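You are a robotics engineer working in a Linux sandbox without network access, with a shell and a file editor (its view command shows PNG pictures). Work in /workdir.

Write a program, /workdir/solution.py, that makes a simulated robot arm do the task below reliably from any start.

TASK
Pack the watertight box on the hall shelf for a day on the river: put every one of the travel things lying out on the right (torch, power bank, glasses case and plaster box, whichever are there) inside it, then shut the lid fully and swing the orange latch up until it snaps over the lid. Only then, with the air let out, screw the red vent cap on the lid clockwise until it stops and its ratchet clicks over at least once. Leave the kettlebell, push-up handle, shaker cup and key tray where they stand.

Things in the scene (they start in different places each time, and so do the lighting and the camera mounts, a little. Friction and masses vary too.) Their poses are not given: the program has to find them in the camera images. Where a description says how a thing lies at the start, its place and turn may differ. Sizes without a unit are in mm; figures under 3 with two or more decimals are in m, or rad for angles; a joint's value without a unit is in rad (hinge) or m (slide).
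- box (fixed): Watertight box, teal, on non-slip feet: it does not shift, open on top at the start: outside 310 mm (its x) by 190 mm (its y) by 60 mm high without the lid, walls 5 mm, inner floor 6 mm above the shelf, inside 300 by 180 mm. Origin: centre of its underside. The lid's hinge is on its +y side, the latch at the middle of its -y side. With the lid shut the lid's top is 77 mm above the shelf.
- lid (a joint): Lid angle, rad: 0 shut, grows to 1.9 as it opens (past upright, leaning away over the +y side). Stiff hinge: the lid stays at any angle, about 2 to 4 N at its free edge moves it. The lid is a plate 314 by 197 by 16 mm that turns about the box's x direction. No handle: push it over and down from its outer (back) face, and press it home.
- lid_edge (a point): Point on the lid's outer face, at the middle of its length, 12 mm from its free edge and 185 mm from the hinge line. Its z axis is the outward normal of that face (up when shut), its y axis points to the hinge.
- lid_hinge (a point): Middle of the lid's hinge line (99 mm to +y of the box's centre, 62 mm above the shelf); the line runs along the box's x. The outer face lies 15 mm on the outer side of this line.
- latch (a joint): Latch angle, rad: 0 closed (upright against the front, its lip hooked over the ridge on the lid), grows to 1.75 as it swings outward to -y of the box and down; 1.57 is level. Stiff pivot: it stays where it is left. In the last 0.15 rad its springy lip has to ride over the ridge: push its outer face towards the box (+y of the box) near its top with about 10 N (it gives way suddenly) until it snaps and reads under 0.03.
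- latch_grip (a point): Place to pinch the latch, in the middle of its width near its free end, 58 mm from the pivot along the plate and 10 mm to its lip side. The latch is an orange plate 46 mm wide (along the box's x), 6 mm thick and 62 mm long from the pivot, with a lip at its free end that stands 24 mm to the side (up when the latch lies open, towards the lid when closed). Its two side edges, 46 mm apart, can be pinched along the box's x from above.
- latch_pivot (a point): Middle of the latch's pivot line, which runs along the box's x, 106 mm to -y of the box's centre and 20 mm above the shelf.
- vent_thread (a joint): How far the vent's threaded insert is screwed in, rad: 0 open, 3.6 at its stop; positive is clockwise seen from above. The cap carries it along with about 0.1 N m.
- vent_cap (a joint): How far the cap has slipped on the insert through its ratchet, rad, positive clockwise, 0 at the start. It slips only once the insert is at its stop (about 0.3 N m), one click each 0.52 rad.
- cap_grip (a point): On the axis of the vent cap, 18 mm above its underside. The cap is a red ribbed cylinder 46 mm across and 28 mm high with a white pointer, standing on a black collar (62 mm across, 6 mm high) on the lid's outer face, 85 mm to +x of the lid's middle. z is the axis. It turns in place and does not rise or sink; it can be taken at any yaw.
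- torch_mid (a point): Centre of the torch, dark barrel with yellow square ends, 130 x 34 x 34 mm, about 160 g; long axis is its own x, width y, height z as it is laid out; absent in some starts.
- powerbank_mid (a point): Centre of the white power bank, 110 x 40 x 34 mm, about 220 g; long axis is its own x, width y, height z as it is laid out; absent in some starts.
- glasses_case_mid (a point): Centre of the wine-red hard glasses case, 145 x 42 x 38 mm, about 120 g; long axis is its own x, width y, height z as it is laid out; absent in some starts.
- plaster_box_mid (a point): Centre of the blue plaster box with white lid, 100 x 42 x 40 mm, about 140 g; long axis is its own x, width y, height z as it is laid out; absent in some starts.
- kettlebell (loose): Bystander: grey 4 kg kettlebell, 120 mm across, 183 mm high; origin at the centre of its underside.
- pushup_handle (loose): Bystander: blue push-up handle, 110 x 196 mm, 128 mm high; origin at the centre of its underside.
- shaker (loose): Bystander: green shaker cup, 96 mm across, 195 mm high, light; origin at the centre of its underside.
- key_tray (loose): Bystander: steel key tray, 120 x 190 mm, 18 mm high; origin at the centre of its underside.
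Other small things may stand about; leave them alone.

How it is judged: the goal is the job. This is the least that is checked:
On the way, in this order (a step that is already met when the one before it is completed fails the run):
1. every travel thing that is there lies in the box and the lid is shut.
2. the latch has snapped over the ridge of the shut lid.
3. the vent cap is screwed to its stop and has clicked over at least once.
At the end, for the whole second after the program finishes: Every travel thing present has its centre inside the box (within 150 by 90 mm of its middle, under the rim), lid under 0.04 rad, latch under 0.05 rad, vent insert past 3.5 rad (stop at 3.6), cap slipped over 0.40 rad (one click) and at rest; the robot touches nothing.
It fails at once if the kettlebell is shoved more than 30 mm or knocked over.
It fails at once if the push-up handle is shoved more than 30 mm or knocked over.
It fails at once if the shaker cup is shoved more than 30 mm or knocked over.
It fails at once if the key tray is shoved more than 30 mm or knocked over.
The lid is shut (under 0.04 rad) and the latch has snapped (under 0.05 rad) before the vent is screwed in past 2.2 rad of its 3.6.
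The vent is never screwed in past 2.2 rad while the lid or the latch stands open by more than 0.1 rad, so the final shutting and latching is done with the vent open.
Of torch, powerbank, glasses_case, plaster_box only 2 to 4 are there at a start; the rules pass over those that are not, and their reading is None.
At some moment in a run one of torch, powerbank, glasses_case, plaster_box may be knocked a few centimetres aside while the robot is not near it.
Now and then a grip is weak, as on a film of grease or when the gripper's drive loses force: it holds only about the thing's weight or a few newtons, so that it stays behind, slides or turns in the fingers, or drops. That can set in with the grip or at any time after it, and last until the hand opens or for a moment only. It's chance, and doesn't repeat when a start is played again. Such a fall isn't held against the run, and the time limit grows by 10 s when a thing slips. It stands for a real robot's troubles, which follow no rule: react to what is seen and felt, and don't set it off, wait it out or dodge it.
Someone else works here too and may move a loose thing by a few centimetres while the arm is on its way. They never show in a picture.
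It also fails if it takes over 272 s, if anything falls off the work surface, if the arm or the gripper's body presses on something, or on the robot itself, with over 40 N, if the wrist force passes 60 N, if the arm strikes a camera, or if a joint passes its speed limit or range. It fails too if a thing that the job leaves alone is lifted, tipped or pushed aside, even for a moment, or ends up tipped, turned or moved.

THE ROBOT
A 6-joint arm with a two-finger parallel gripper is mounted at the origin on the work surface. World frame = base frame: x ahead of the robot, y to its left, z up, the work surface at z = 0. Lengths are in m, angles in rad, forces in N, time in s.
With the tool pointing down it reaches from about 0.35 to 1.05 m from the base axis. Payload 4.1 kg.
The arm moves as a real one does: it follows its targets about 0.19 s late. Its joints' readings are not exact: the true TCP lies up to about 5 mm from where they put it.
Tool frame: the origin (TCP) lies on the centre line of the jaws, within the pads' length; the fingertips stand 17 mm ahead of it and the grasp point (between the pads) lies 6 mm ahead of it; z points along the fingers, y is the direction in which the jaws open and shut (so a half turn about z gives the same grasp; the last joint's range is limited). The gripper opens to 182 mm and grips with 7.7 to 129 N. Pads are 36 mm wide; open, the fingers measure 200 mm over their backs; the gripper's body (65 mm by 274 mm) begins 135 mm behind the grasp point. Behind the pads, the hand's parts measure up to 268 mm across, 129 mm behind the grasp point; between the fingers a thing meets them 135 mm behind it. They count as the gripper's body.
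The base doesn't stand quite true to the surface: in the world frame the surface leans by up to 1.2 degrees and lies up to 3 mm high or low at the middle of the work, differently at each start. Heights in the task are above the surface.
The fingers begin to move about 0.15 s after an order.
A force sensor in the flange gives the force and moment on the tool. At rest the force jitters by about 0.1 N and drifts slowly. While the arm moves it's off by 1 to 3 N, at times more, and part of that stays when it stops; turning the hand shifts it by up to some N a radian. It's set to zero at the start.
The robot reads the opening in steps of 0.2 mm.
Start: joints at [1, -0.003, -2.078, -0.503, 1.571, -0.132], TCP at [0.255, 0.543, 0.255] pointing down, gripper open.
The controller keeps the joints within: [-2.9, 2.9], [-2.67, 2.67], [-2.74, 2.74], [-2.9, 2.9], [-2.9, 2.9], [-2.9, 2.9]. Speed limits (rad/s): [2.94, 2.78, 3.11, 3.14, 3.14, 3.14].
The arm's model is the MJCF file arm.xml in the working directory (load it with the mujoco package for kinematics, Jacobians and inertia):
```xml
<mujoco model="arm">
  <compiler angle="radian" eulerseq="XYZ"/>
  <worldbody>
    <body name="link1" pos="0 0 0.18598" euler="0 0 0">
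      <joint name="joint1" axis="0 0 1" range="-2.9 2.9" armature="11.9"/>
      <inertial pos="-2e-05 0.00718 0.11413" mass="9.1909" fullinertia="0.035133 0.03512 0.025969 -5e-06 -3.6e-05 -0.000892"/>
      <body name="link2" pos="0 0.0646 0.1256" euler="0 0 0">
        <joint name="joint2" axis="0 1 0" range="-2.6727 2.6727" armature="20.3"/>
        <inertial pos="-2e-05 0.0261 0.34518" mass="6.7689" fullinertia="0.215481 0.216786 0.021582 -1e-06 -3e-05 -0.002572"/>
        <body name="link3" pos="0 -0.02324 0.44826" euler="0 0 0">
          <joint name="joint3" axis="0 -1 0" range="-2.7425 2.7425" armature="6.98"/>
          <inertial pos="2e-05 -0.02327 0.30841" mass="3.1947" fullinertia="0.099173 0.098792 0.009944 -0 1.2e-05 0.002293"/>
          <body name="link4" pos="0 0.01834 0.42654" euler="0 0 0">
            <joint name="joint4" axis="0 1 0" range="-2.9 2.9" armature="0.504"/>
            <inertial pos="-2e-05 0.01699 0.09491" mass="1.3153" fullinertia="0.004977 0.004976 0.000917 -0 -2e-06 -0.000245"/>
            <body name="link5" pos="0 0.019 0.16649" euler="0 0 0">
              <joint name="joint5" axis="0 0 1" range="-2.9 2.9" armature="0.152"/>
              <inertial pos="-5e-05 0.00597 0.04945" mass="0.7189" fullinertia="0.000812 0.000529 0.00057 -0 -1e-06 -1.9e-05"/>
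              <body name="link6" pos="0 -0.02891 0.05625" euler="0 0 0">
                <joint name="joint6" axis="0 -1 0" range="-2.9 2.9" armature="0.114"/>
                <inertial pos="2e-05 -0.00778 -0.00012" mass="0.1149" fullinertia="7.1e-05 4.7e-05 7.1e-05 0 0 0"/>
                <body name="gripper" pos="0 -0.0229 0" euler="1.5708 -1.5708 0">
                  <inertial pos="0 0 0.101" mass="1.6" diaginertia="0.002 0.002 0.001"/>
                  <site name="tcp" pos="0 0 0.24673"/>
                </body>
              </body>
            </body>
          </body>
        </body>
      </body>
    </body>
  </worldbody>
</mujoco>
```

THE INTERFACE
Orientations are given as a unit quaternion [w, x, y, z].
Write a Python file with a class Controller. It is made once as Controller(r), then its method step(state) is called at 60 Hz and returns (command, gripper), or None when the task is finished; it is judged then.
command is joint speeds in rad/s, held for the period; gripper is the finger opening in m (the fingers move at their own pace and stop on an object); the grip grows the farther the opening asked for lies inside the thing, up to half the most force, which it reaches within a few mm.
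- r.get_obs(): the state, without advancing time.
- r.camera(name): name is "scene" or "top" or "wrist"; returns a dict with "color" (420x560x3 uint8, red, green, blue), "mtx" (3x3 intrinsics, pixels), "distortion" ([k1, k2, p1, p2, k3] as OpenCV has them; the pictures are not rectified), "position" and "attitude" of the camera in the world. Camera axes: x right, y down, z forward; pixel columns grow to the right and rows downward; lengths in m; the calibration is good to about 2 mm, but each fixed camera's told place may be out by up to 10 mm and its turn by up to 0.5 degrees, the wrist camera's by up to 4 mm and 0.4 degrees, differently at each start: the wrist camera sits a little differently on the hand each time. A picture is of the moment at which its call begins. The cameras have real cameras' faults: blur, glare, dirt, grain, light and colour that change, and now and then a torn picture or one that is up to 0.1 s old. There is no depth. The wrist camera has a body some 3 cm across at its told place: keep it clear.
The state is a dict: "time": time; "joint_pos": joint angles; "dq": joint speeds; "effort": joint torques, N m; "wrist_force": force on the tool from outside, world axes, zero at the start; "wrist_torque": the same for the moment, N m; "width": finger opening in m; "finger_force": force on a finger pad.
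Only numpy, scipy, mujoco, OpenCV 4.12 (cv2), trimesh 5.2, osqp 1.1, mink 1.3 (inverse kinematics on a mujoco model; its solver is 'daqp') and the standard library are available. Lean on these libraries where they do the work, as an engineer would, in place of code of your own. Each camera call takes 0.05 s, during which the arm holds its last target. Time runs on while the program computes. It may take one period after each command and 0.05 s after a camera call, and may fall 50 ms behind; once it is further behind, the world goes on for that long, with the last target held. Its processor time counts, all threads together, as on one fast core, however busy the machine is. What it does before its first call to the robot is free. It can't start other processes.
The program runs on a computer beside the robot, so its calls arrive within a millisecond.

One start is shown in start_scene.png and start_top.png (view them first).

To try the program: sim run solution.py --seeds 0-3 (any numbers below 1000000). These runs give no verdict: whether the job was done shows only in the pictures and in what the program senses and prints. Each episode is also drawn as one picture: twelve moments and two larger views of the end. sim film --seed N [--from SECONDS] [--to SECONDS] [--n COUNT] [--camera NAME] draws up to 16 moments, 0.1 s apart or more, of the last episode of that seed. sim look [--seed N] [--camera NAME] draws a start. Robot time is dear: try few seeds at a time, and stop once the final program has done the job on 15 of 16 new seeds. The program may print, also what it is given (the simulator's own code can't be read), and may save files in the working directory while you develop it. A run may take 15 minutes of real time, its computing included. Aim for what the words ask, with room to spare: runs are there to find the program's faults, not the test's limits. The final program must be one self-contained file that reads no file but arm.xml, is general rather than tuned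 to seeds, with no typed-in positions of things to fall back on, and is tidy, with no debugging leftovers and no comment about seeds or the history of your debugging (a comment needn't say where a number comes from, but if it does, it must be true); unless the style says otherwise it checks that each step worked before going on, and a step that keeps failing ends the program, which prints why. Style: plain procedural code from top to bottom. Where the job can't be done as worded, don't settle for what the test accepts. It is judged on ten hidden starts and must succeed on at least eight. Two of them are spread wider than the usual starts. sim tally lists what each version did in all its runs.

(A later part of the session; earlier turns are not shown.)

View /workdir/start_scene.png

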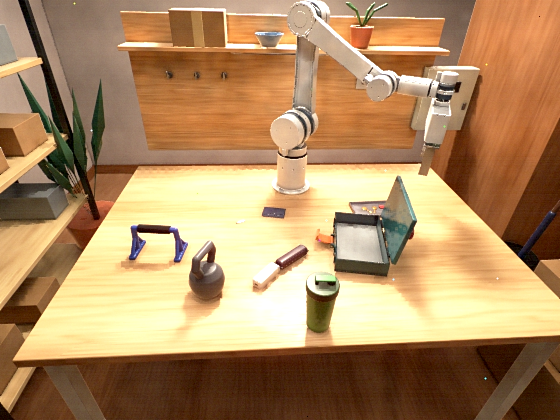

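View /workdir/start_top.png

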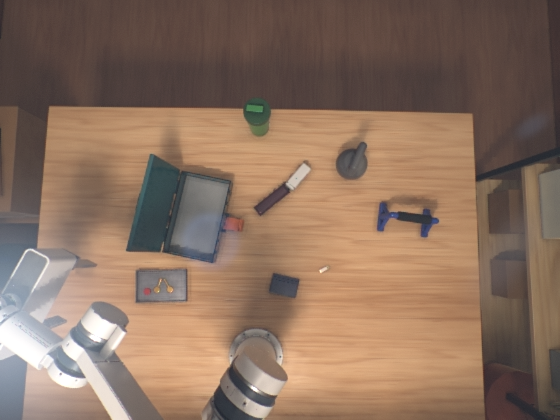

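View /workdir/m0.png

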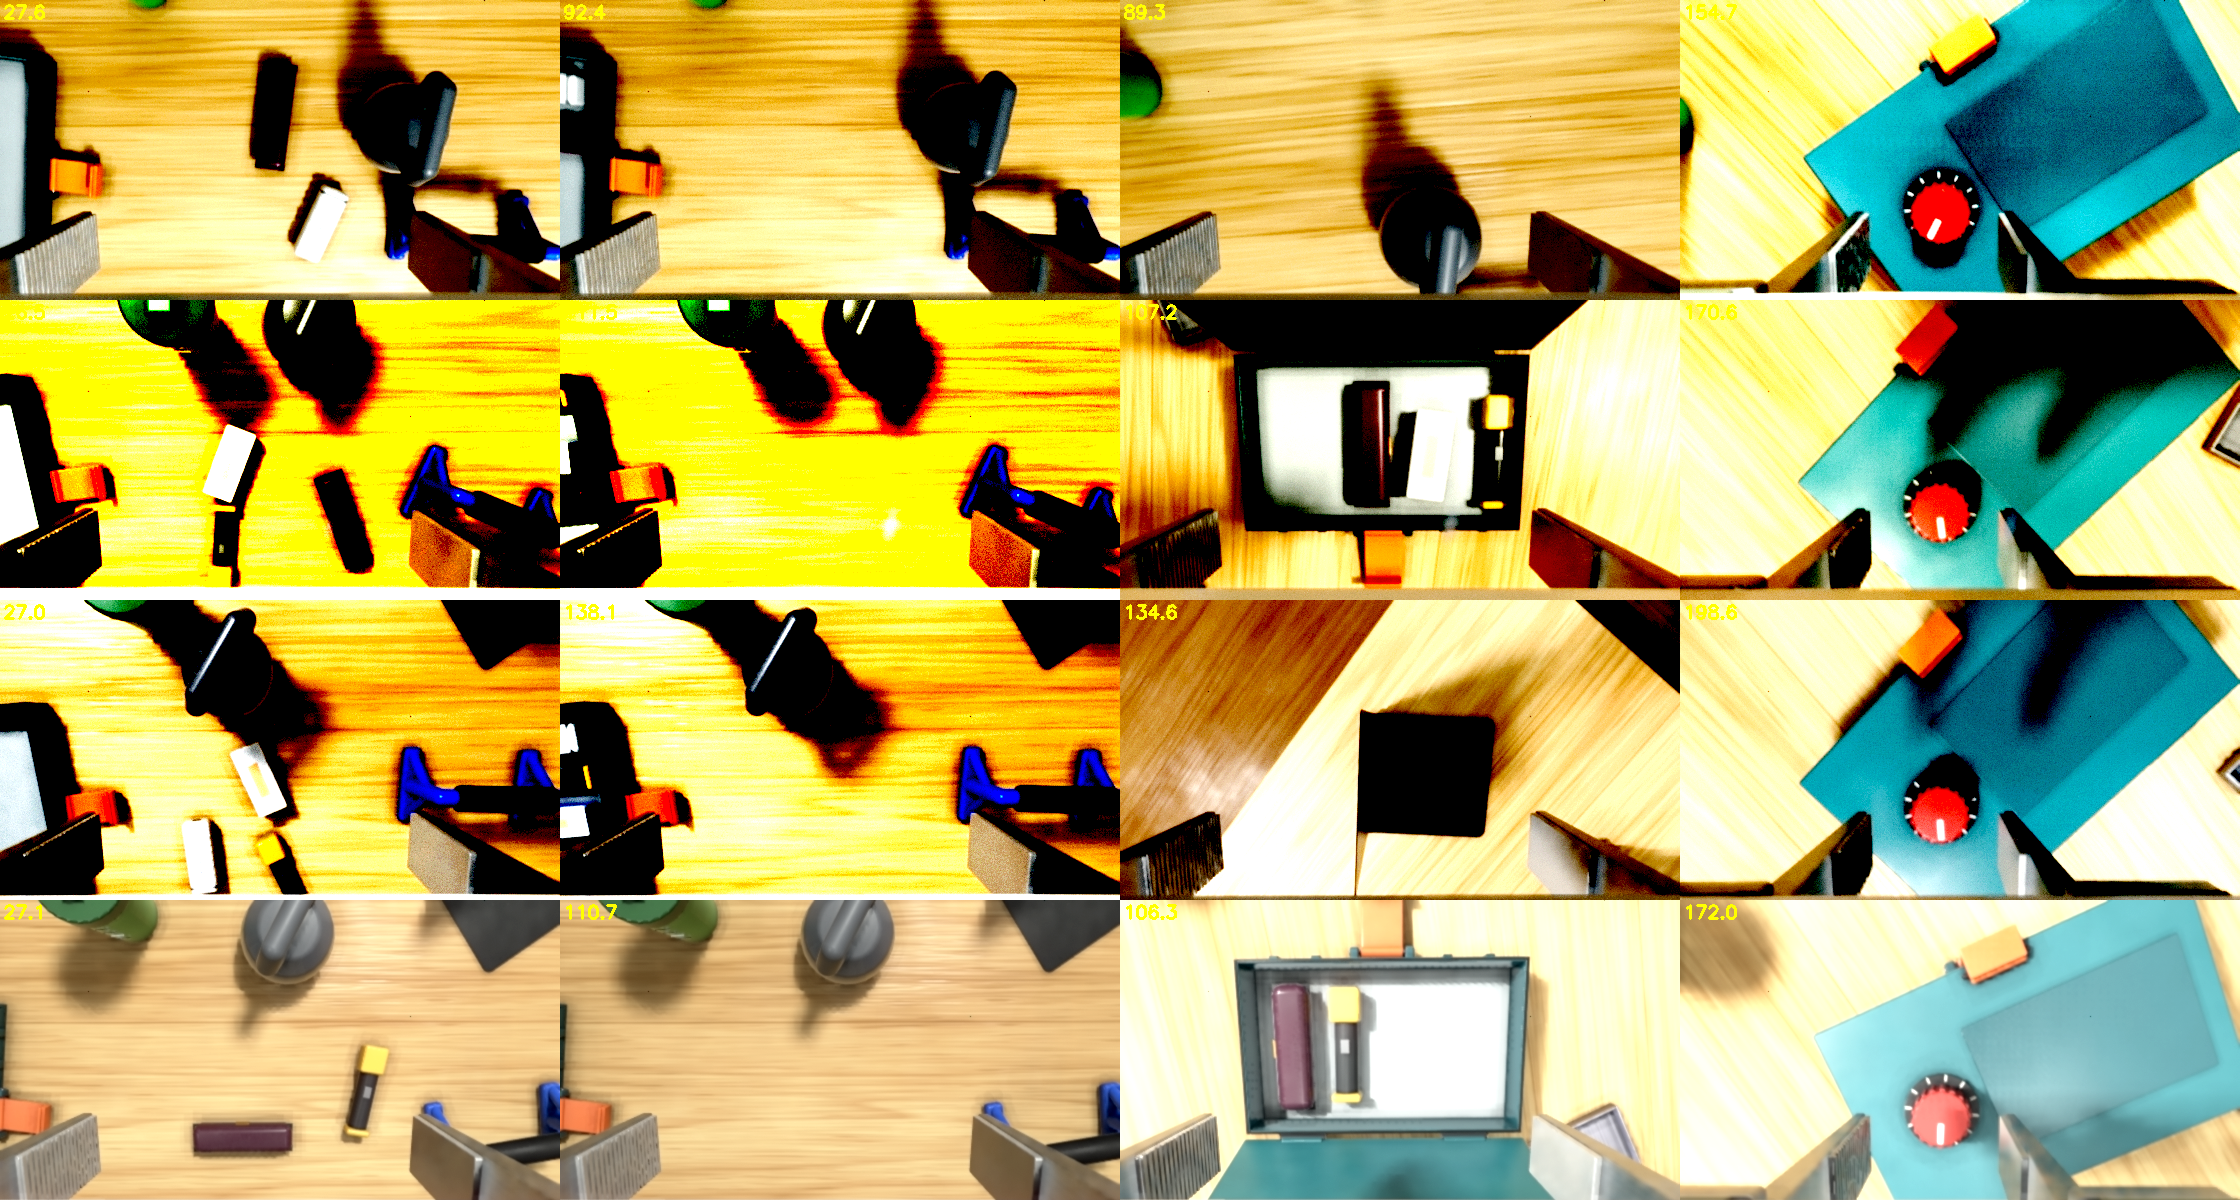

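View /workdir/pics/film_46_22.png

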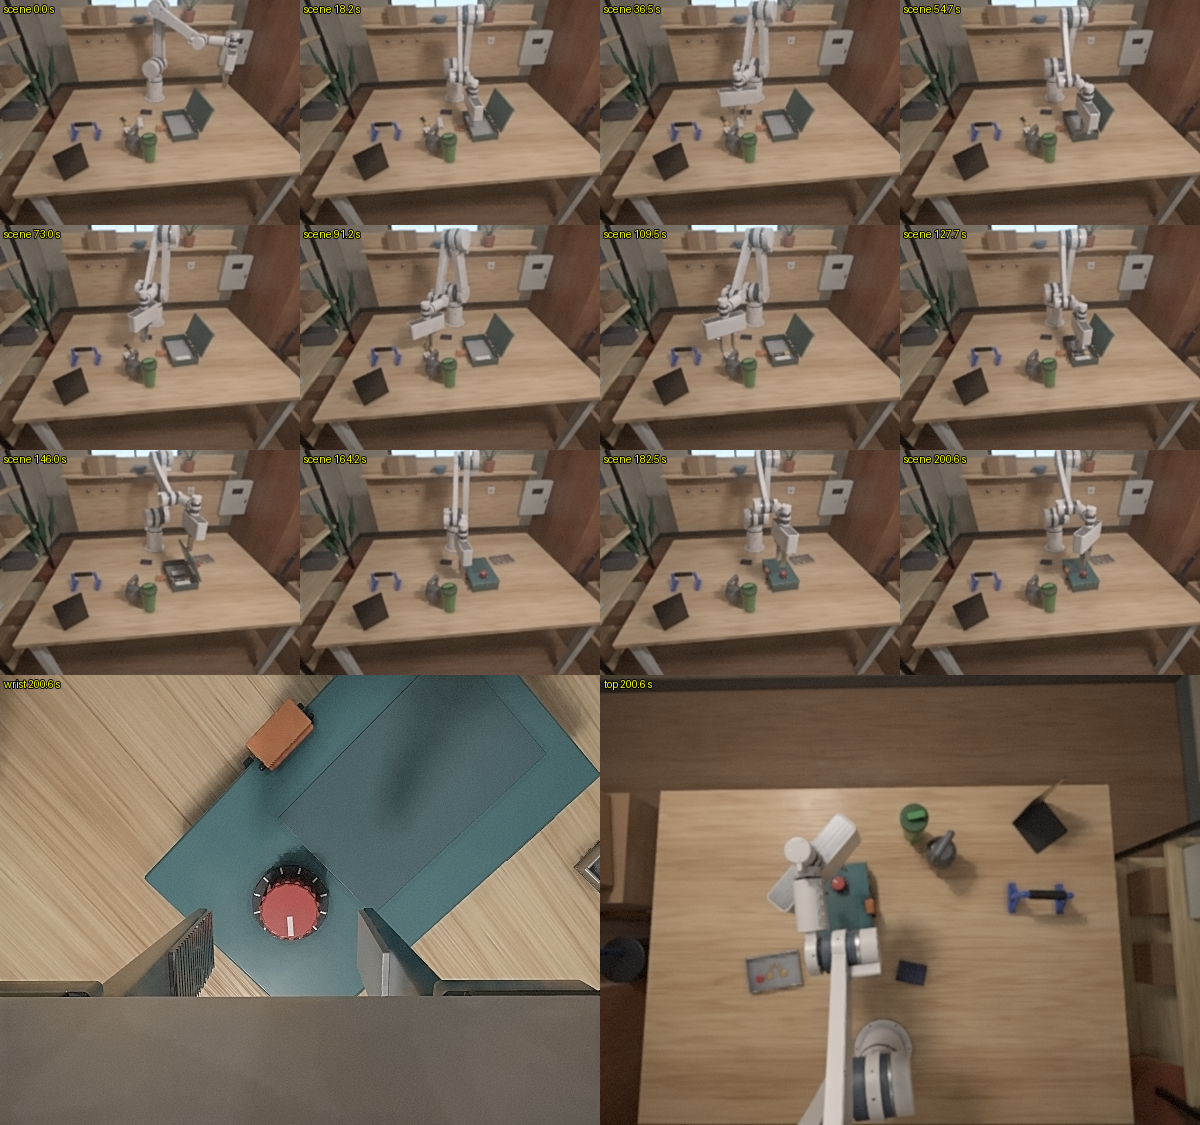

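```bash
cd /workdir && cat dev/lg.py dev/ed.py; ls -la dev/w | head -40; grep -o "seed [0-9]*: ran\|dev/w/[0-9]*.pkl" dev/all.txt | paste - - | tail -30
```

```text
import pickle,glob,os,sys,numpy as np,cv2
def read(f=None):
    f=f or max(glob.glob('dev/w/*.pkl'),key=os.path.getmtime); P=[];L=[]
    with open(f,'rb') as h:
        while True:
            try: o=pickle.load(h)
            except Exception: break
            (P if isinstance(o,dict) else L).append(o)
    return P,np.array(L)
def plot(L,t0,t1,out='m.png'):
    L=L[(L[:,0]>=t0)&(L[:,0]<=t1)]; W=1500;H=220; rows=[]
    for nm,Y in (('cmd-meas mm',(L[:,1:4]-L[:,7:10])*1e3),('pos mm',(L[:,7:10]-L[0,7:10])*1e3),('F',L[:,10:13]),('M',L[:,13:16]),('w,ff,cmd',L[:,16:19]*[1e3,1,1e3])):
        im=np.full((H,W,3),255,'u1'); lo,hi=Y.min(),Y.max()+1e-6
        for t in np.arange(np.ceil(t0),t1,1 if t1-t0<40 else 10):
            x=int((t-t0)/(t1-t0)*W); cv2.line(im,(x,0),(x,H),(225,)*3); cv2.putText(im,'%d'%t,(x,H-3),0,.4,(0,0,0))
        y0=int(H-10-(0-lo)/(hi-lo)*(H-20)); cv2.line(im,(0,y0),(W,y0),(200,)*3); cv2.line(im,(0,0),(W,0),(0,)*3)
        for k,c in enumerate(((0,0,255),(0,160,0),(255,0,0))):
            cv2.polylines(im,[np.int32(np.c_[(L[:,0]-t0)/(t1-t0)*W,H-10-(Y[:,k]-lo)/(hi-lo)*(H-20)])],False,c)
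        cv2.putText(im,f'{nm} {lo:.2f}..{hi:.2f}',(5,15),0,.5,(0,0,0)); rows.append(im)
    cv2.imwrite(out,np.vstack(rows))
if __name__=='__main__':
    P,L=read(sys.argv[3] if len(sys.argv)>3 else None); plot(L,float(sys.argv[1]),float(sys.argv[2]))
def sheet(P,out='m0.png',cols=4):
    im=[]
    for p in P:
        a=p['color'][:300,:,::-1].astype('f4'); m=np.median(a)
        if m<70: a=np.log(a+8); a=(a-np.log(8))/(np.log(m*2.2+8)-np.log(8))*255
        a=np.clip(a,0,255).astype('u1').copy(); cv2.putText(a,'%.1f'%p['t'],(3,18),0,.6,(0,255,255),2); im.append(a)
    im+=[im[0]*0]*(-len(im)%cols)
    cv2.imwrite(out,np.vstack([np.hstack(im[i:i+cols]) for i in range(0,len(im),cols)]))
s=open('solution.py').read()
def rep(a,b):
    global s
    assert s.count(a)>=1,a
    s=s.replace(a,b)
def cut(a,b,new):
    global s
    i=s.index(a); j=s.index(b,i); s=s[:i]+new+s[j:]
def save(): open('solution.py','w').write(s)
total 443472
drwxr-xr-x 2 agent agent     4096 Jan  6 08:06 .
drwxr-xr-x 5 agent agent     4096 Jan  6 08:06 ..
-rw-r--r-- 1 agent agent 25095553 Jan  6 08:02 35385391.pkl
-rw-r--r-- 1 agent agent 21910802 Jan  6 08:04 36679703.pkl
-rw-r--r-- 1 agent agent 28005471 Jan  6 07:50 37152775.pkl
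-rw-r--r-- 1 agent agent 28834338 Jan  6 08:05 37261943.pkl
-rw-r--r-- 1 agent agent  9964941 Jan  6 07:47 38050038.pkl
-rw-r--r-- 1 agent agent 21896133 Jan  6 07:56 38272149.pkl
-rw-r--r-- 1 agent agent 28964650 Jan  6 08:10 38458038.pkl
-rw-r--r-- 1 agent agent 25072816 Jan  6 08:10 38514866.pkl
-rw-r--r-- 1 agent agent 21107916 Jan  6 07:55 38754829.pkl
-rw-r--r-- 1 agent agent 26181710 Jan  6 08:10 38905992.pkl
-rw-r--r-- 1 agent agent 21914562 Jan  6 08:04 39075959.pkl
-rw-r--r-- 1 agent agent 29825845 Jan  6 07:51 39195403.pkl
-rw-r--r-- 1 agent agent 23524265 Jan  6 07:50 39311249.pkl
-rw-r--r-- 1 agent agent 21907350 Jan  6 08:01 40291669.pkl
-rw-r--r-- 1 agent agent 25136889 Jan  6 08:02 41327782.pkl
-rw-r--r-- 1 agent agent 25127545 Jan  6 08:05 42188681.pkl
-rw-r--r-- 1 agent agent 21903070 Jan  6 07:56 42629988.pkl
-rw-r--r-- 1 agent agent 25744952 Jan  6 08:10 42729590.pkl
-rw-r--r-- 1 agent agent 21924462 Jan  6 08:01 42740123.pkl
seed 7: ran	dev/w/35385391.pkl
seed 8: ran	dev/w/41327782.pkl
seed 9: ran	dev/w/40291669.pkl
seed 10: ran	dev/w/42740123.pkl
seed 11: ran	dev/w/36679703.pkl
seed 12: ran	dev/w/37261943.pkl
seed 13: ran	dev/w/42188681.pkl
seed 14: ran	dev/w/39075959.pkl
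seed 20: ran	dev/w/38905992.pkl
seed 21: ran	dev/w/42729590.pkl
seed 22: ran	dev/w/38458038.pkl
seed 23: ran	dev/w/38514866.pkl
```

```bash
cd /workdir && cat > dev/gc.py <<'E'
import sys; sys.path[:0]=['dev']
from off import *
import glob
M=MODELS['glasses case']
def sides(v,pose):
    out=[]
    for sl in (slice(0,8),slice(8,12),slice(12,20),slice(20,24)):
        m=SimpleNamespace(edges=M.edges[sl]); out.append(outline_match(v,m,np.float32([pose]),.003)[0][0])
    return np.array(out)
rows=[]
for f in sorted(glob.glob('dev/w/*.pkl')):
    P,L=read(f)
    W=[p for p in P if p['mtx'][0,0]>400 and 'bystanders' in p['info'] and p['info']['pose'][2]>.28 and p['info'].get('lid',0)>1]
    if not W: continue
    by=[Thing(**t) for t in W[-1]['info']['bystanders']]
    for p in W:
        v=view(p); c=p['info']['pose']
        w=without(v,box_parts()+parts_of(by))
        pose=search([w],'glasses case',np.r_[c[:2],0],.3)
        q=quality([w],'glasses case',pose)
        if q>.48:
            col,_=sample(v,spread(np.float32([pose]),M.spots[:,:2],M.spots[:,2]))
            rows.append((f,p['t'],q,np.median(p['color'][:280]),colour_match(w,M,np.float32([pose]))[0],sides(w,pose),np.median(col[0],0),crop(v,'glasses case',[pose],80,1)))
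ims=[]
for i,r in enumerate(rows):
    print(i,r[0][6:14],'%5.1f q%.2f med%3d col%5.2f'%r[1:5],r[5].round(2),r[6].round(2))
    im=r[7]; cv2.putText(im,f'{i} {r[2]:.2f}',(2,14),0,.5,(255,0,0),2); ims.append(im)
ims+=[ims[0]*0]*(-len(ims)%12)
cv2.imwrite('m1.png',np.vstack([np.hstack(ims[i:i+12]) for i in range(0,len(ims),12)]))
E
mv dev/gc.py dev/gcase.py; python dev/gcase.py
```

View /workdir/m1.png

```text
0 37152775  26.1 q0.49 med 64 col 0.58 [0.37 0.39 0.3  0.  ] [-1.54  0.51 -0.13]
1 37152775  27.5 q1.12 med 50 col 1.00 [0.8  0.7  0.8  0.72] [-1.49  0.4  -0.19]
2 37152775  28.9 q0.85 med 52 col 0.92 [0.59 0.19 0.55 0.67] [-1.47  0.37 -0.17]
3 37152775  32.5 q1.13 med 53 col 1.00 [0.77 0.81 0.81 0.7 ] [-1.48  0.34 -0.24]
4 37152775  37.1 q1.10 med 44 col 1.00 [0.8  0.8  0.67 0.74] [-1.52  0.37 -0.2 ]
5 37152775  63.1 q1.14 med 62 col 1.00 [0.79 0.8  0.82 0.74] [-1.44  0.26 -0.32]
6 37152775  92.1 q0.49 med 52 col 0.74 [-0.01  0.    0.61  0.21] [-1.43  0.79 -0.16]
7 37261943  25.8 q0.54 med 27 col 0.81 [0.43 0.36 0.15 0.05] [-1.    0.28 -0.18]
8 37261943  27.2 q0.76 med 13 col 0.92 [0.21 0.72 0.73 0.05] [-1.34  0.69 -0.1 ]
9 37261943  28.6 q0.70 med 13 col 0.75 [0.05 0.67 0.73 0.35] [-1.25  0.67 -0.09]
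10 37261943  33.4 q0.67 med 19 col 0.75 [ 0.4   0.28  0.71 -0.1 ] [-1.49  0.64 -0.1 ]
11 37261943  62.6 q0.62 med 11 col 0.74 [0.05 0.68 0.61 0.18] [-1.13  0.71 -0.09]
12 37261943  87.8 q0.48 med 11 col 0.83 [0.   0.48 0.34 0.  ] [-0.94  0.46 -0.24]
13 37261943  90.4 q0.49 med  5 col 0.69 [ 0.35  0.43 -0.    0.36] [-0.9   0.51 -0.12]
14 37261943 114.6 q0.48 med 14 col 0.97 [0.   0.17 0.34 0.  ] [-0.63  0.22 -0.16]
15 37261943 117.4 q0.63 med 26 col 0.92 [0.46 0.41 0.19 0.18] [-1.21  0.5  -0.17]
16 37261943 118.9 q0.59 med 13 col 0.91 [0.09 0.36 0.56 0.  ] [-1.18  0.8  -0.11]
17 37261943 120.3 q0.54 med  8 col 0.77 [ 0.53 -0.03  0.31 -0.05] [-0.47  0.27 -0.23]
18 37261943 123.9 q0.65 med 12 col 0.98 [0.44 0.4  0.12 0.32] [-0.97  0.53 -0.15]
19 37261943 126.1 q0.62 med 26 col 0.83 [0.51 0.46 0.2  0.06] [-1.17  0.44 -0.2 ]
20 37261943 129.0 q0.52 med 17 col 0.74 [0.62 0.   0.06 0.25] [-1.12  0.75 -0.1 ]
21 38050038  26.1 q0.62 med107 col 0.88 [ 0.58 -0.04  0.22  0.32] [-0.68  0.4  -0.11]
22 38050038  27.6 q0.69 med121 col 0.91 [0.35 0.48 0.36 0.32] [-0.51  0.46 -0.1 ]
23 38050038  56.9 q0.62 med124 col 0.90 [0.39 0.   0.41 0.24] [-0.56  0.48 -0.14]
24 38272149  24.9 q0.85 med 17 col 1.00 [0.02 0.68 0.75 0.77] [-1.35  0.69 -0.13]
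25 38272149  26.3 q0.86 med 21 col 1.00 [0.01 0.77 0.75 0.76] [-1.37  0.7  -0.13]
26 38272149  27.8 q0.66 med 17 col 0.67 [0.59 0.44 0.22 0.48] [-0.76  0.38 -0.12]
27 38272149  31.9 q0.87 med 14 col 1.00 [0.03 0.74 0.77 0.78] [-1.23  0.65 -0.15]
28 38272149  59.1 q0.62 med 18 col 0.67 [0.44 0.61 0.36 0.07] [-0.7   0.2  -0.11]
29 38272149  87.8 q0.53 med 18 col 0.56 [0.69 0.   0.   0.61] [-1.48  0.64 -0.1 ]
30 38272149  89.2 q0.52 med 13 col 0.67 [ 0.53  0.71 -0.01 -0.02] [-1.32  0.76 -0.11]
31 38458038  25.5 q0.73 med 16 col 0.77 [0.02 0.55 0.74 0.7 ] [-1.18  0.7  -0.09]
32 38458038  27.0 q0.51 med  9 col 0.85 [0.05 0.13 0.36 0.33] [-0.89  0.5  -0.13]
33 38458038  28.4 q0.73 med 12 col 0.75 [0.67 0.2  0.36 0.56] [-1.18  0.65 -0.1 ]
34 38458038  33.0 q0.67 med 12 col 0.54 [0.54 0.43 0.54 0.3 ] [-1.04  0.65 -0.09]
35 38458038  59.6 q0.66 med  7 col 0.65 [0.51 0.23 0.39 0.56] [-0.99  0.65 -0.09]
36 38458038  78.0 q0.71 med  8 col 0.54 [0.63 0.43 0.43 0.58] [-1.05  0.65 -0.09]
37 38458038  79.5 q0.68 med  7 col 0.66 [0.58 0.34 0.32 0.57] [-1.03  0.65 -0.09]
38 38458038 134.6 q0.57 med 18 col 0.41 [-0.02  0.79  0.65  0.52] [-1.45  0.63 -0.08]
39 38458038 136.7 q0.71 med 13 col 0.69 [0.02 0.61 0.74 0.67] [-1.12  0.7  -0.09]
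40 38458038 138.1 q0.52 med  8 col 0.84 [0.03 0.42 0.22 0.45] [-0.88  0.52 -0.17]
41 38458038 139.6 q0.50 med  7 col 0.78 [0.05 0.15 0.34 0.42] [-0.89  0.51 -0.14]
42 38514866  25.7 q0.68 med197 col 0.74 [0.1  0.28 0.69 0.66] [-1.03  0.38 -0.09]
43 38514866  27.1 q0.97 med162 col 0.95 [0.7  0.69 0.54 0.67] [-0.84  0.13 -0.31]
44 38514866  28.5 q1.07 med199 col 1.00 [0.74 0.74 0.67 0.75] [-0.82  0.17 -0.34]
45 38514866  33.2 q0.83 med197 col 0.69 [0.63 0.57 0.59 0.5 ] [-0.73  0.18 -0.27]
46 38514866 109.3 q0.57 med180 col 0.42 [0.07 0.22 0.72 0.72] [-1.07  0.45 -0.08]
47 38905992  26.2 q0.84 med 19 col 1.00 [0.76 0.16 0.28 0.73] [-1.41  0.66 -0.13]
48 38905992  27.6 q0.77 med 18 col 1.00 [0.04 0.77 0.74 0.17] [-1.35  0.72 -0.12]
49 38905992  29.0 q0.73 med 18 col 1.00 [0.46 0.4  0.34 0.28] [-1.11  0.61 -0.14]
50 38905992  33.3 q0.81 med 21 col 0.94 [0.25 0.15 0.73 0.76] [-1.26  0.74 -0.12]
51 38905992  61.6 q0.81 med 18 col 1.00 [0.1  0.79 0.78 0.18] [-1.42  0.67 -0.12]
52 38905992  79.2 q0.48 med 16 col 0.50 [0.72 0.18 0.   0.23] [-0.94  0.68 -0.08]
53 38905992  82.9 q0.69 med 18 col 0.92 [0.56 0.17 0.21 0.51] [-1.16  0.5  -0.19]
54 38905992  84.4 q0.64 med 28 col 0.83 [0.51 0.3  0.13 0.53] [-1.14  0.41 -0.17]
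55 38905992  85.8 q0.72 med 18 col 1.00 [0.47 0.34 0.33 0.3 ] [-1.14  0.62 -0.14]
56 38905992  89.3 q0.67 med 23 col 0.91 [0.56 0.16 0.18 0.46] [-1.13  0.48 -0.19]
57 38905992  91.0 q0.68 med 19 col 0.92 [0.55 0.17 0.21 0.45] [-1.12  0.43 -0.18]
58 38905992  92.4 q0.69 med 17 col 1.00 [0.49 0.51 0.13 0.28] [-1.1   0.64 -0.16]
59 38905992  93.8 q0.72 med 19 col 1.00 [0.46 0.35 0.34 0.26] [-1.11  0.58 -0.14]
60 39075959  27.2 q0.90 med 85 col 0.92 [0.58 0.78 0.73 0.07] [-1.11  0.26 -0.36]
61 39075959  28.6 q1.01 med 77 col 1.00 [0.77 0.69 0.48 0.78] [-1.08  0.24 -0.34]
62 39075959  31.4 q0.75 med 97 col 0.75 [0.46 0.76 0.61 0.  ] [-1.07  0.27 -0.3 ]
63 39075959  59.3 q1.08 med118 col 1.00 [0.7  0.74 0.73 0.75] [-0.95  0.25 -0.31]
64 39195403  26.6 q0.69 med 18 col 0.76 [0.5  0.61 0.47 0.  ] [-1.59  0.51 -0.1 ]
65 39195403  28.0 q0.83 med 22 col 1.00 [0.09 0.77 0.63 0.68] [-1.35  0.63 -0.14]
66 39195403  31.7 q0.81 med 19 col 1.00 [0.06 0.58 0.67 0.7 ] [-1.29  0.62 -0.14]
67 39195403  54.5 q0.55 med 17 col 0.92 [0.57 0.16 0.   0.06] [-0.79  0.25 -0.18]
68 39195403 111.5 q0.52 med 16 col 0.71 [0.63 0.   0.11 0.14] [-1.03  0.6  -0.11]
69 39311249  24.2 q0.94 med184 col 1.00 [0.45 0.63 0.71 0.63] [-0.74  0.3  -0.22]
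70 39311249  25.6 q1.05 med169 col 1.00 [0.73 0.63 0.7  0.68] [-0.74  0.34 -0.21]
71 39311249  30.9 q0.87 med157 col 1.00 [0.76 0.61 0.5  0.  ] [-0.67  0.33 -0.2 ]
72 39311249  57.8 q1.00 med151 col 1.00 [0.72 0.59 0.63 0.64] [-0.67  0.35 -0.17]
73 41327782  25.7 q0.96 med111 col 1.00 [0.5  0.66 0.75 0.48] [-0.87  0.31 -0.23]
74 41327782  27.1 q1.06 med112 col 1.00 [0.73 0.7  0.72 0.66] [-0.95  0.32 -0.27]
75 41327782  32.3 q1.02 med 95 col 1.00 [0.66 0.71 0.71 0.58] [-0.85  0.42 -0.21]
76 42729590  25.1 q0.61 med 12 col 0.97 [0.54 0.34 0.1  0.01] [-1.23  0.83 -0.11]
77 42729590  26.5 q0.71 med  3 col 0.66 [0.38 0.62 0.65 0.17] [-1.22  0.8  -0.11]
78 42729590  27.9 q0.78 med  7 col 0.83 [0.58 0.6  0.36 0.47] [-1.15  0.8  -0.11]
79 42729590  32.3 q0.73 med  8 col 0.70 [0.62 0.04 0.59 0.46] [-1.09  0.83 -0.09]
80 42729590  59.3 q0.73 med  8 col 0.97 [0.05 0.58 0.64 0.39] [-1.2   0.82 -0.11]
81 42729590  82.9 q0.66 med  9 col 0.81 [0.03 0.66 0.68 0.17] [-1.1   0.83 -0.09]
82 42729590 110.1 q0.58 med  9 col 0.78 [0.55 0.28 0.21 0.03] [-1.18  0.85 -0.11]
83 42729590 111.5 q0.52 med  3 col 0.75 [0.04 0.56 0.45 0.01] [-1.09  0.84 -0.09]
```

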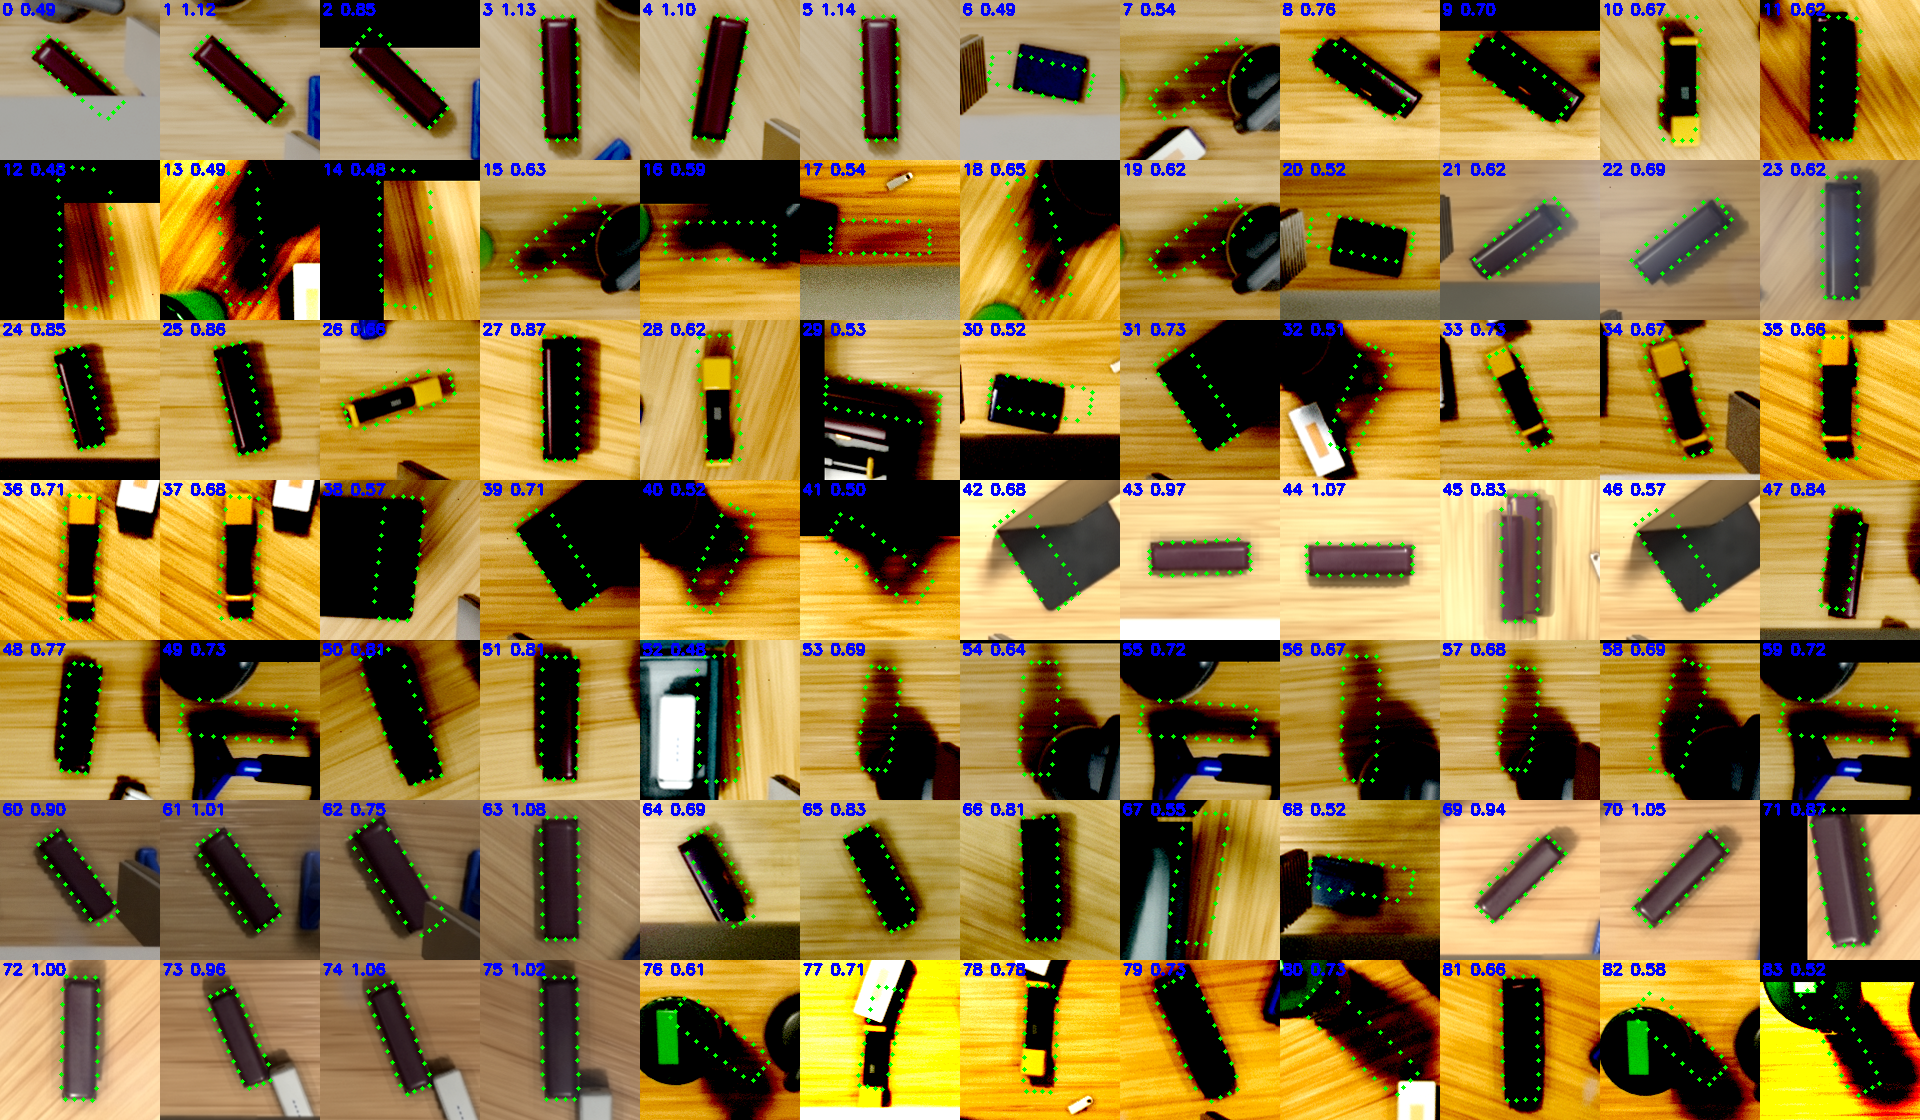

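```bash
cd /workdir && cat > dev/gtop.py <<'E'
import sys; sys.path[:0]=['dev']
from off import *
import glob
M=MODELS['glasses case']
ims=[]
for f in sorted(glob.glob('dev/w/*.pkl')):
    P,L=read(f)
    W=[p for p in P if p['mtx'][0,0]>400 and p['info'].get('bystanders')]
    if not W: continue
    i=W[0]['info']; by=[Thing(**t) for t in i['bystanders']]
    true=[t for t in i['things'] if t['name']=='glasses case']
    line=f[6:14]+' wrist med %3d'%np.median(W[0]['color'][:280])
    for k in (0,1):
        p=dict(P[k]); p['info']=dict(i); p['level'],p['origin']=W[0]['level'],W[0]['origin']
        if k: p['info'].pop('top_shift')
        v=make_view([p],p['hidden']); bot.level,bot.origin=p['level'],p['origin']; bot.box,bot.lid,bot.latch=i['box'],i['lid'],i['latch']
        relevel(v); v.place=v.place+(0 if k else i['top_shift'])
        v.rgb=cv2.undistort(p['color'],p['mtx'],p['distortion'])[...,::-1].copy()
        w=without(v,box_parts()+parts_of(by))
        line+=' | med %3d'%np.median(p['color'])
        if true:
            pose=search([w],'glasses case',true[0]['pose'],.025); q=quality([w],'glasses case',pose); line+=' cand %.2f'%q
            im=crop(v,'glasses case',[true[0]['pose'] if pose is None else pose],40,2)
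            w=without(w,parts_of([Thing(**true[0])]))
        else: line+=' '*10; im=np.zeros((160,160,3),'u1'); q=0
        cv2.putText(im,f'{q:.2f}',(2,14),0,.5,(255,0,0),2); ims.append(im)
        pose=search([w],'glasses case',np.array([.6,bot.box[1]-.45,0]),(.42,.45)); q=quality([w],'glasses case',pose); line+=' other %.2f'%q
        im=crop(v,'glasses case',[pose],40,2) if pose is not None else im*0
        cv2.putText(im,f'{q:.2f}',(2,14),0,.5,(0,0,255),2); ims.append(im)
    print(line, [b.name[:4]+'%.2f'%b.sure for b in by])
ims+=[ims[0]*0]*(-len(ims)%12)
cv2.imwrite('m1.png',np.vstack([np.hstack(ims[i:i+12]) for i in range(0,len(ims),12)]))
E
python dev/gtop.py
```

View /workdir/m1.png

```text
35385391 wrist med  59 | med  81           other 0.46 | med  69           other 0.43 ['shak0.77', 'push0.92', 'kett0.85']
36679703 wrist med 135 | med 176           other 0.22 | med  80           other -1.00 ['shak0.84', 'push0.87', 'kett0.67']
37152775 wrist med  53 | med 101 cand 0.92 other 0.47 | med 105 cand -1.00 other 0.47 ['shak0.68', 'push0.70', 'kett0.79']
37261943 wrist med  19 | med 108 cand 0.79 other 0.47 | med 114 cand -1.00 other 0.42 ['shak0.55', 'push0.63', 'kett0.72']
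38050038 wrist med 122 | med  75 cand 0.97 other -1.00 | med 102 cand 0.61 other -1.00 ['shak0.64', 'push0.64', 'kett0.74']
38272149 wrist med  14 | med 119 cand 0.86 other 0.38 | med 102 cand 0.89 other 0.51 ['shak0.60', 'push0.76', 'kett0.95']
38458038 wrist med  12 | med  93 cand 0.42 other 0.40 | med 116 cand -1.00 other 0.48 ['shak0.61', 'push0.63', 'kett0.68']
38514866 wrist med 197 | med  80 cand 0.73 other 0.64 | med 106 cand 0.82 other 0.81 ['shak0.69', 'push0.55', 'kett0.66']
38754829 wrist med 143 | med  77           other 0.44 | med 108           other 0.35 ['shak0.74', 'push0.80', 'kett0.70']
38905992 wrist med  21 | med  93 cand 0.90 other 0.43 | med  59 cand 0.67 other 0.66 ['shak0.54', 'push0.68', 'kett0.59']
39075959 wrist med  97 | med 111 cand 0.87 other 0.46 | med 122 cand 0.71 other 0.43 ['shak0.92', 'push0.67', 'kett0.55']
39195403 wrist med  19 | med 100 cand 0.94 other 0.45 | med  98 cand 0.74 other 0.40 ['shak0.56', 'push0.79', 'kett0.81']
39311249 wrist med 157 | med 103 cand 0.92 other 0.35 | med 111 cand 0.61 other 0.49 ['shak0.71', 'push0.84', 'kett0.67']
40291669 wrist med 109 | med 150           other 0.43 | med 110           other 0.48 ['shak0.41', 'push0.78', 'kett0.63']
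41327782 wrist med  95 | med  65 cand 0.89 other -0.01 | med 116 cand -1.00 other 0.42 ['shak0.89', 'push0.69', 'kett0.76']
42188681 wrist med 130 | med  82           other 0.37 | med 113           other 0.52 ['shak0.54', 'push0.84', 'kett0.65']
42629988 wrist med 139 | med  82           other 0.40 | med  93           other 0.50 ['shak0.70', 'push0.81', 'kett0.76']
42729590 wrist med   8 | med  88 cand 0.93 other 0.44 | med  78 cand 0.47 other 0.00 ['push0.69', 'kett0.75']
42740123 wrist med 140 | med 107           other 0.44 | med 105           other 0.63 ['shak0.73', 'push0.74', 'kett0.69']
```

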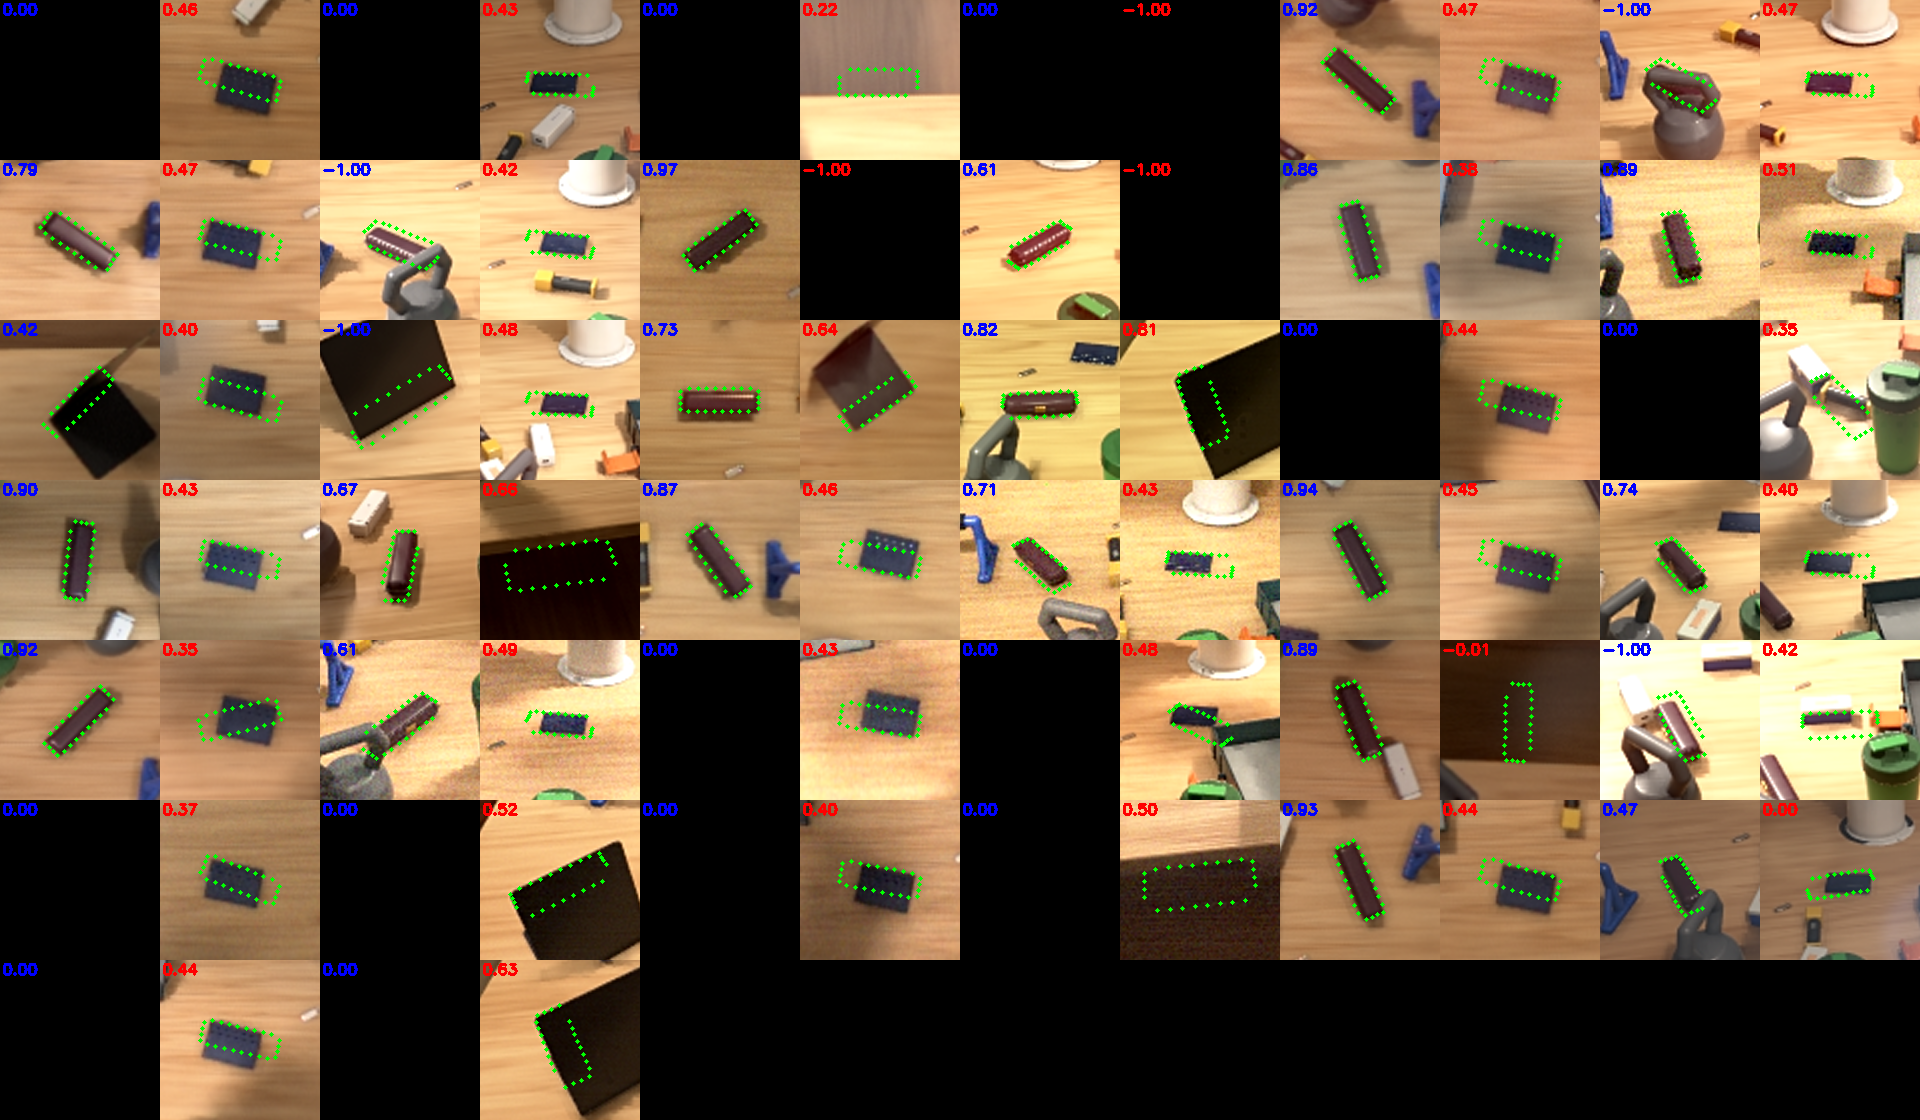

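```bash
cd /workdir && cp solution.py dev/sol_dbg.py && cat > dev/e1.py <<'E'
import sys; sys.path[:0]=['dev']
import ed,re
from ed import rep
rep('''    black = np.clip(.15 * np.median(rgb[:280:4, ::4]), 4, 22)
''','''    exposure = np.median(rgb[:280:4, ::4])
    black = np.clip(.15 * exposure, 4, 22)
''')
rep('''turn=turn, place=np.array(shot["position"])), hidden)''','''turn=turn, place=np.array(shot["position"]), dark=exposure < 35), hidden)''')
rep('''        if quality(views, name, pose) > .35:
            bot.bystanders.append(Thing(name, pose, quality(views, name, pose)))
''','''        sure = quality(views, name, pose)
        if sure > .2:
            bot.bystanders.append(Thing(name, pose, sure))
''')
rep('''        sure = quality(views, name, pose)
        print('#', name, None if pose is None else pose.round(3), [round(float(quality([v], name, pose)),2) for v in views])
        if sure > SURE - .07''','''        # In a dark picture a shadow looks much like the glasses case.
        sure = max(quality([view], name, pose) - .18 * (view.dark and name == "glasses case") for view in views)
        if sure > SURE - .07''')
rep('''    if sure < (SURE - .15 if thing.sure > SURE + .1 else SURE):
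''','''    if sure < SURE - .15 or (sure + thing.sure) / 2 < SURE + .04:
''')
rep('''            print('#  top sees', other.name, round(follow(top, other, .12, .2),2))
''','''            follow(top, other, .12, .2)
''')
rep(''', "room": (round(fingers,4), round(body,4))})''','})')
ed.s=re.sub(r"(?m)^ *print\('#.*\n","",ed.s)
ed.save()
E
python dev/e1.py; grep -n "print\|\.sure" solution.py; awk 'length>125{print FILENAME": "FNR": "length}' solution.py; python -m pyflakes solution.py 2>&1 | head
```

```text
60:    print(f"{bot.state['time']:6.1f} s  {text}")
801:    taken = np.array([other.pose[:2] for other in bot.things if other is not thing and other.sure > SURE] + [(9, 9)])
832:        thing.sure = follow(view, thing, .16)
833:        if thing.sure < SURE - .1 and not thing.laid:
927:    if sure < SURE - .15 or (sure + thing.sure) / 2 < SURE + .04:
930:        if thing.sure < SURE + .1:
933:    thing.pose, thing.sure = refine([view], thing.name, thing.pose, .01), max(sure, thing.sure)
950:    if thing.sure > SURE + .2:
1055:        doubtful = not thing.laid and thing.sure < SURE + .1
solution.py: 180: 126
solution.py: 240: 126
solution.py: 265: 126
solution.py: 418: 137
solution.py: 612: 128
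solution.py: 778: 129
```

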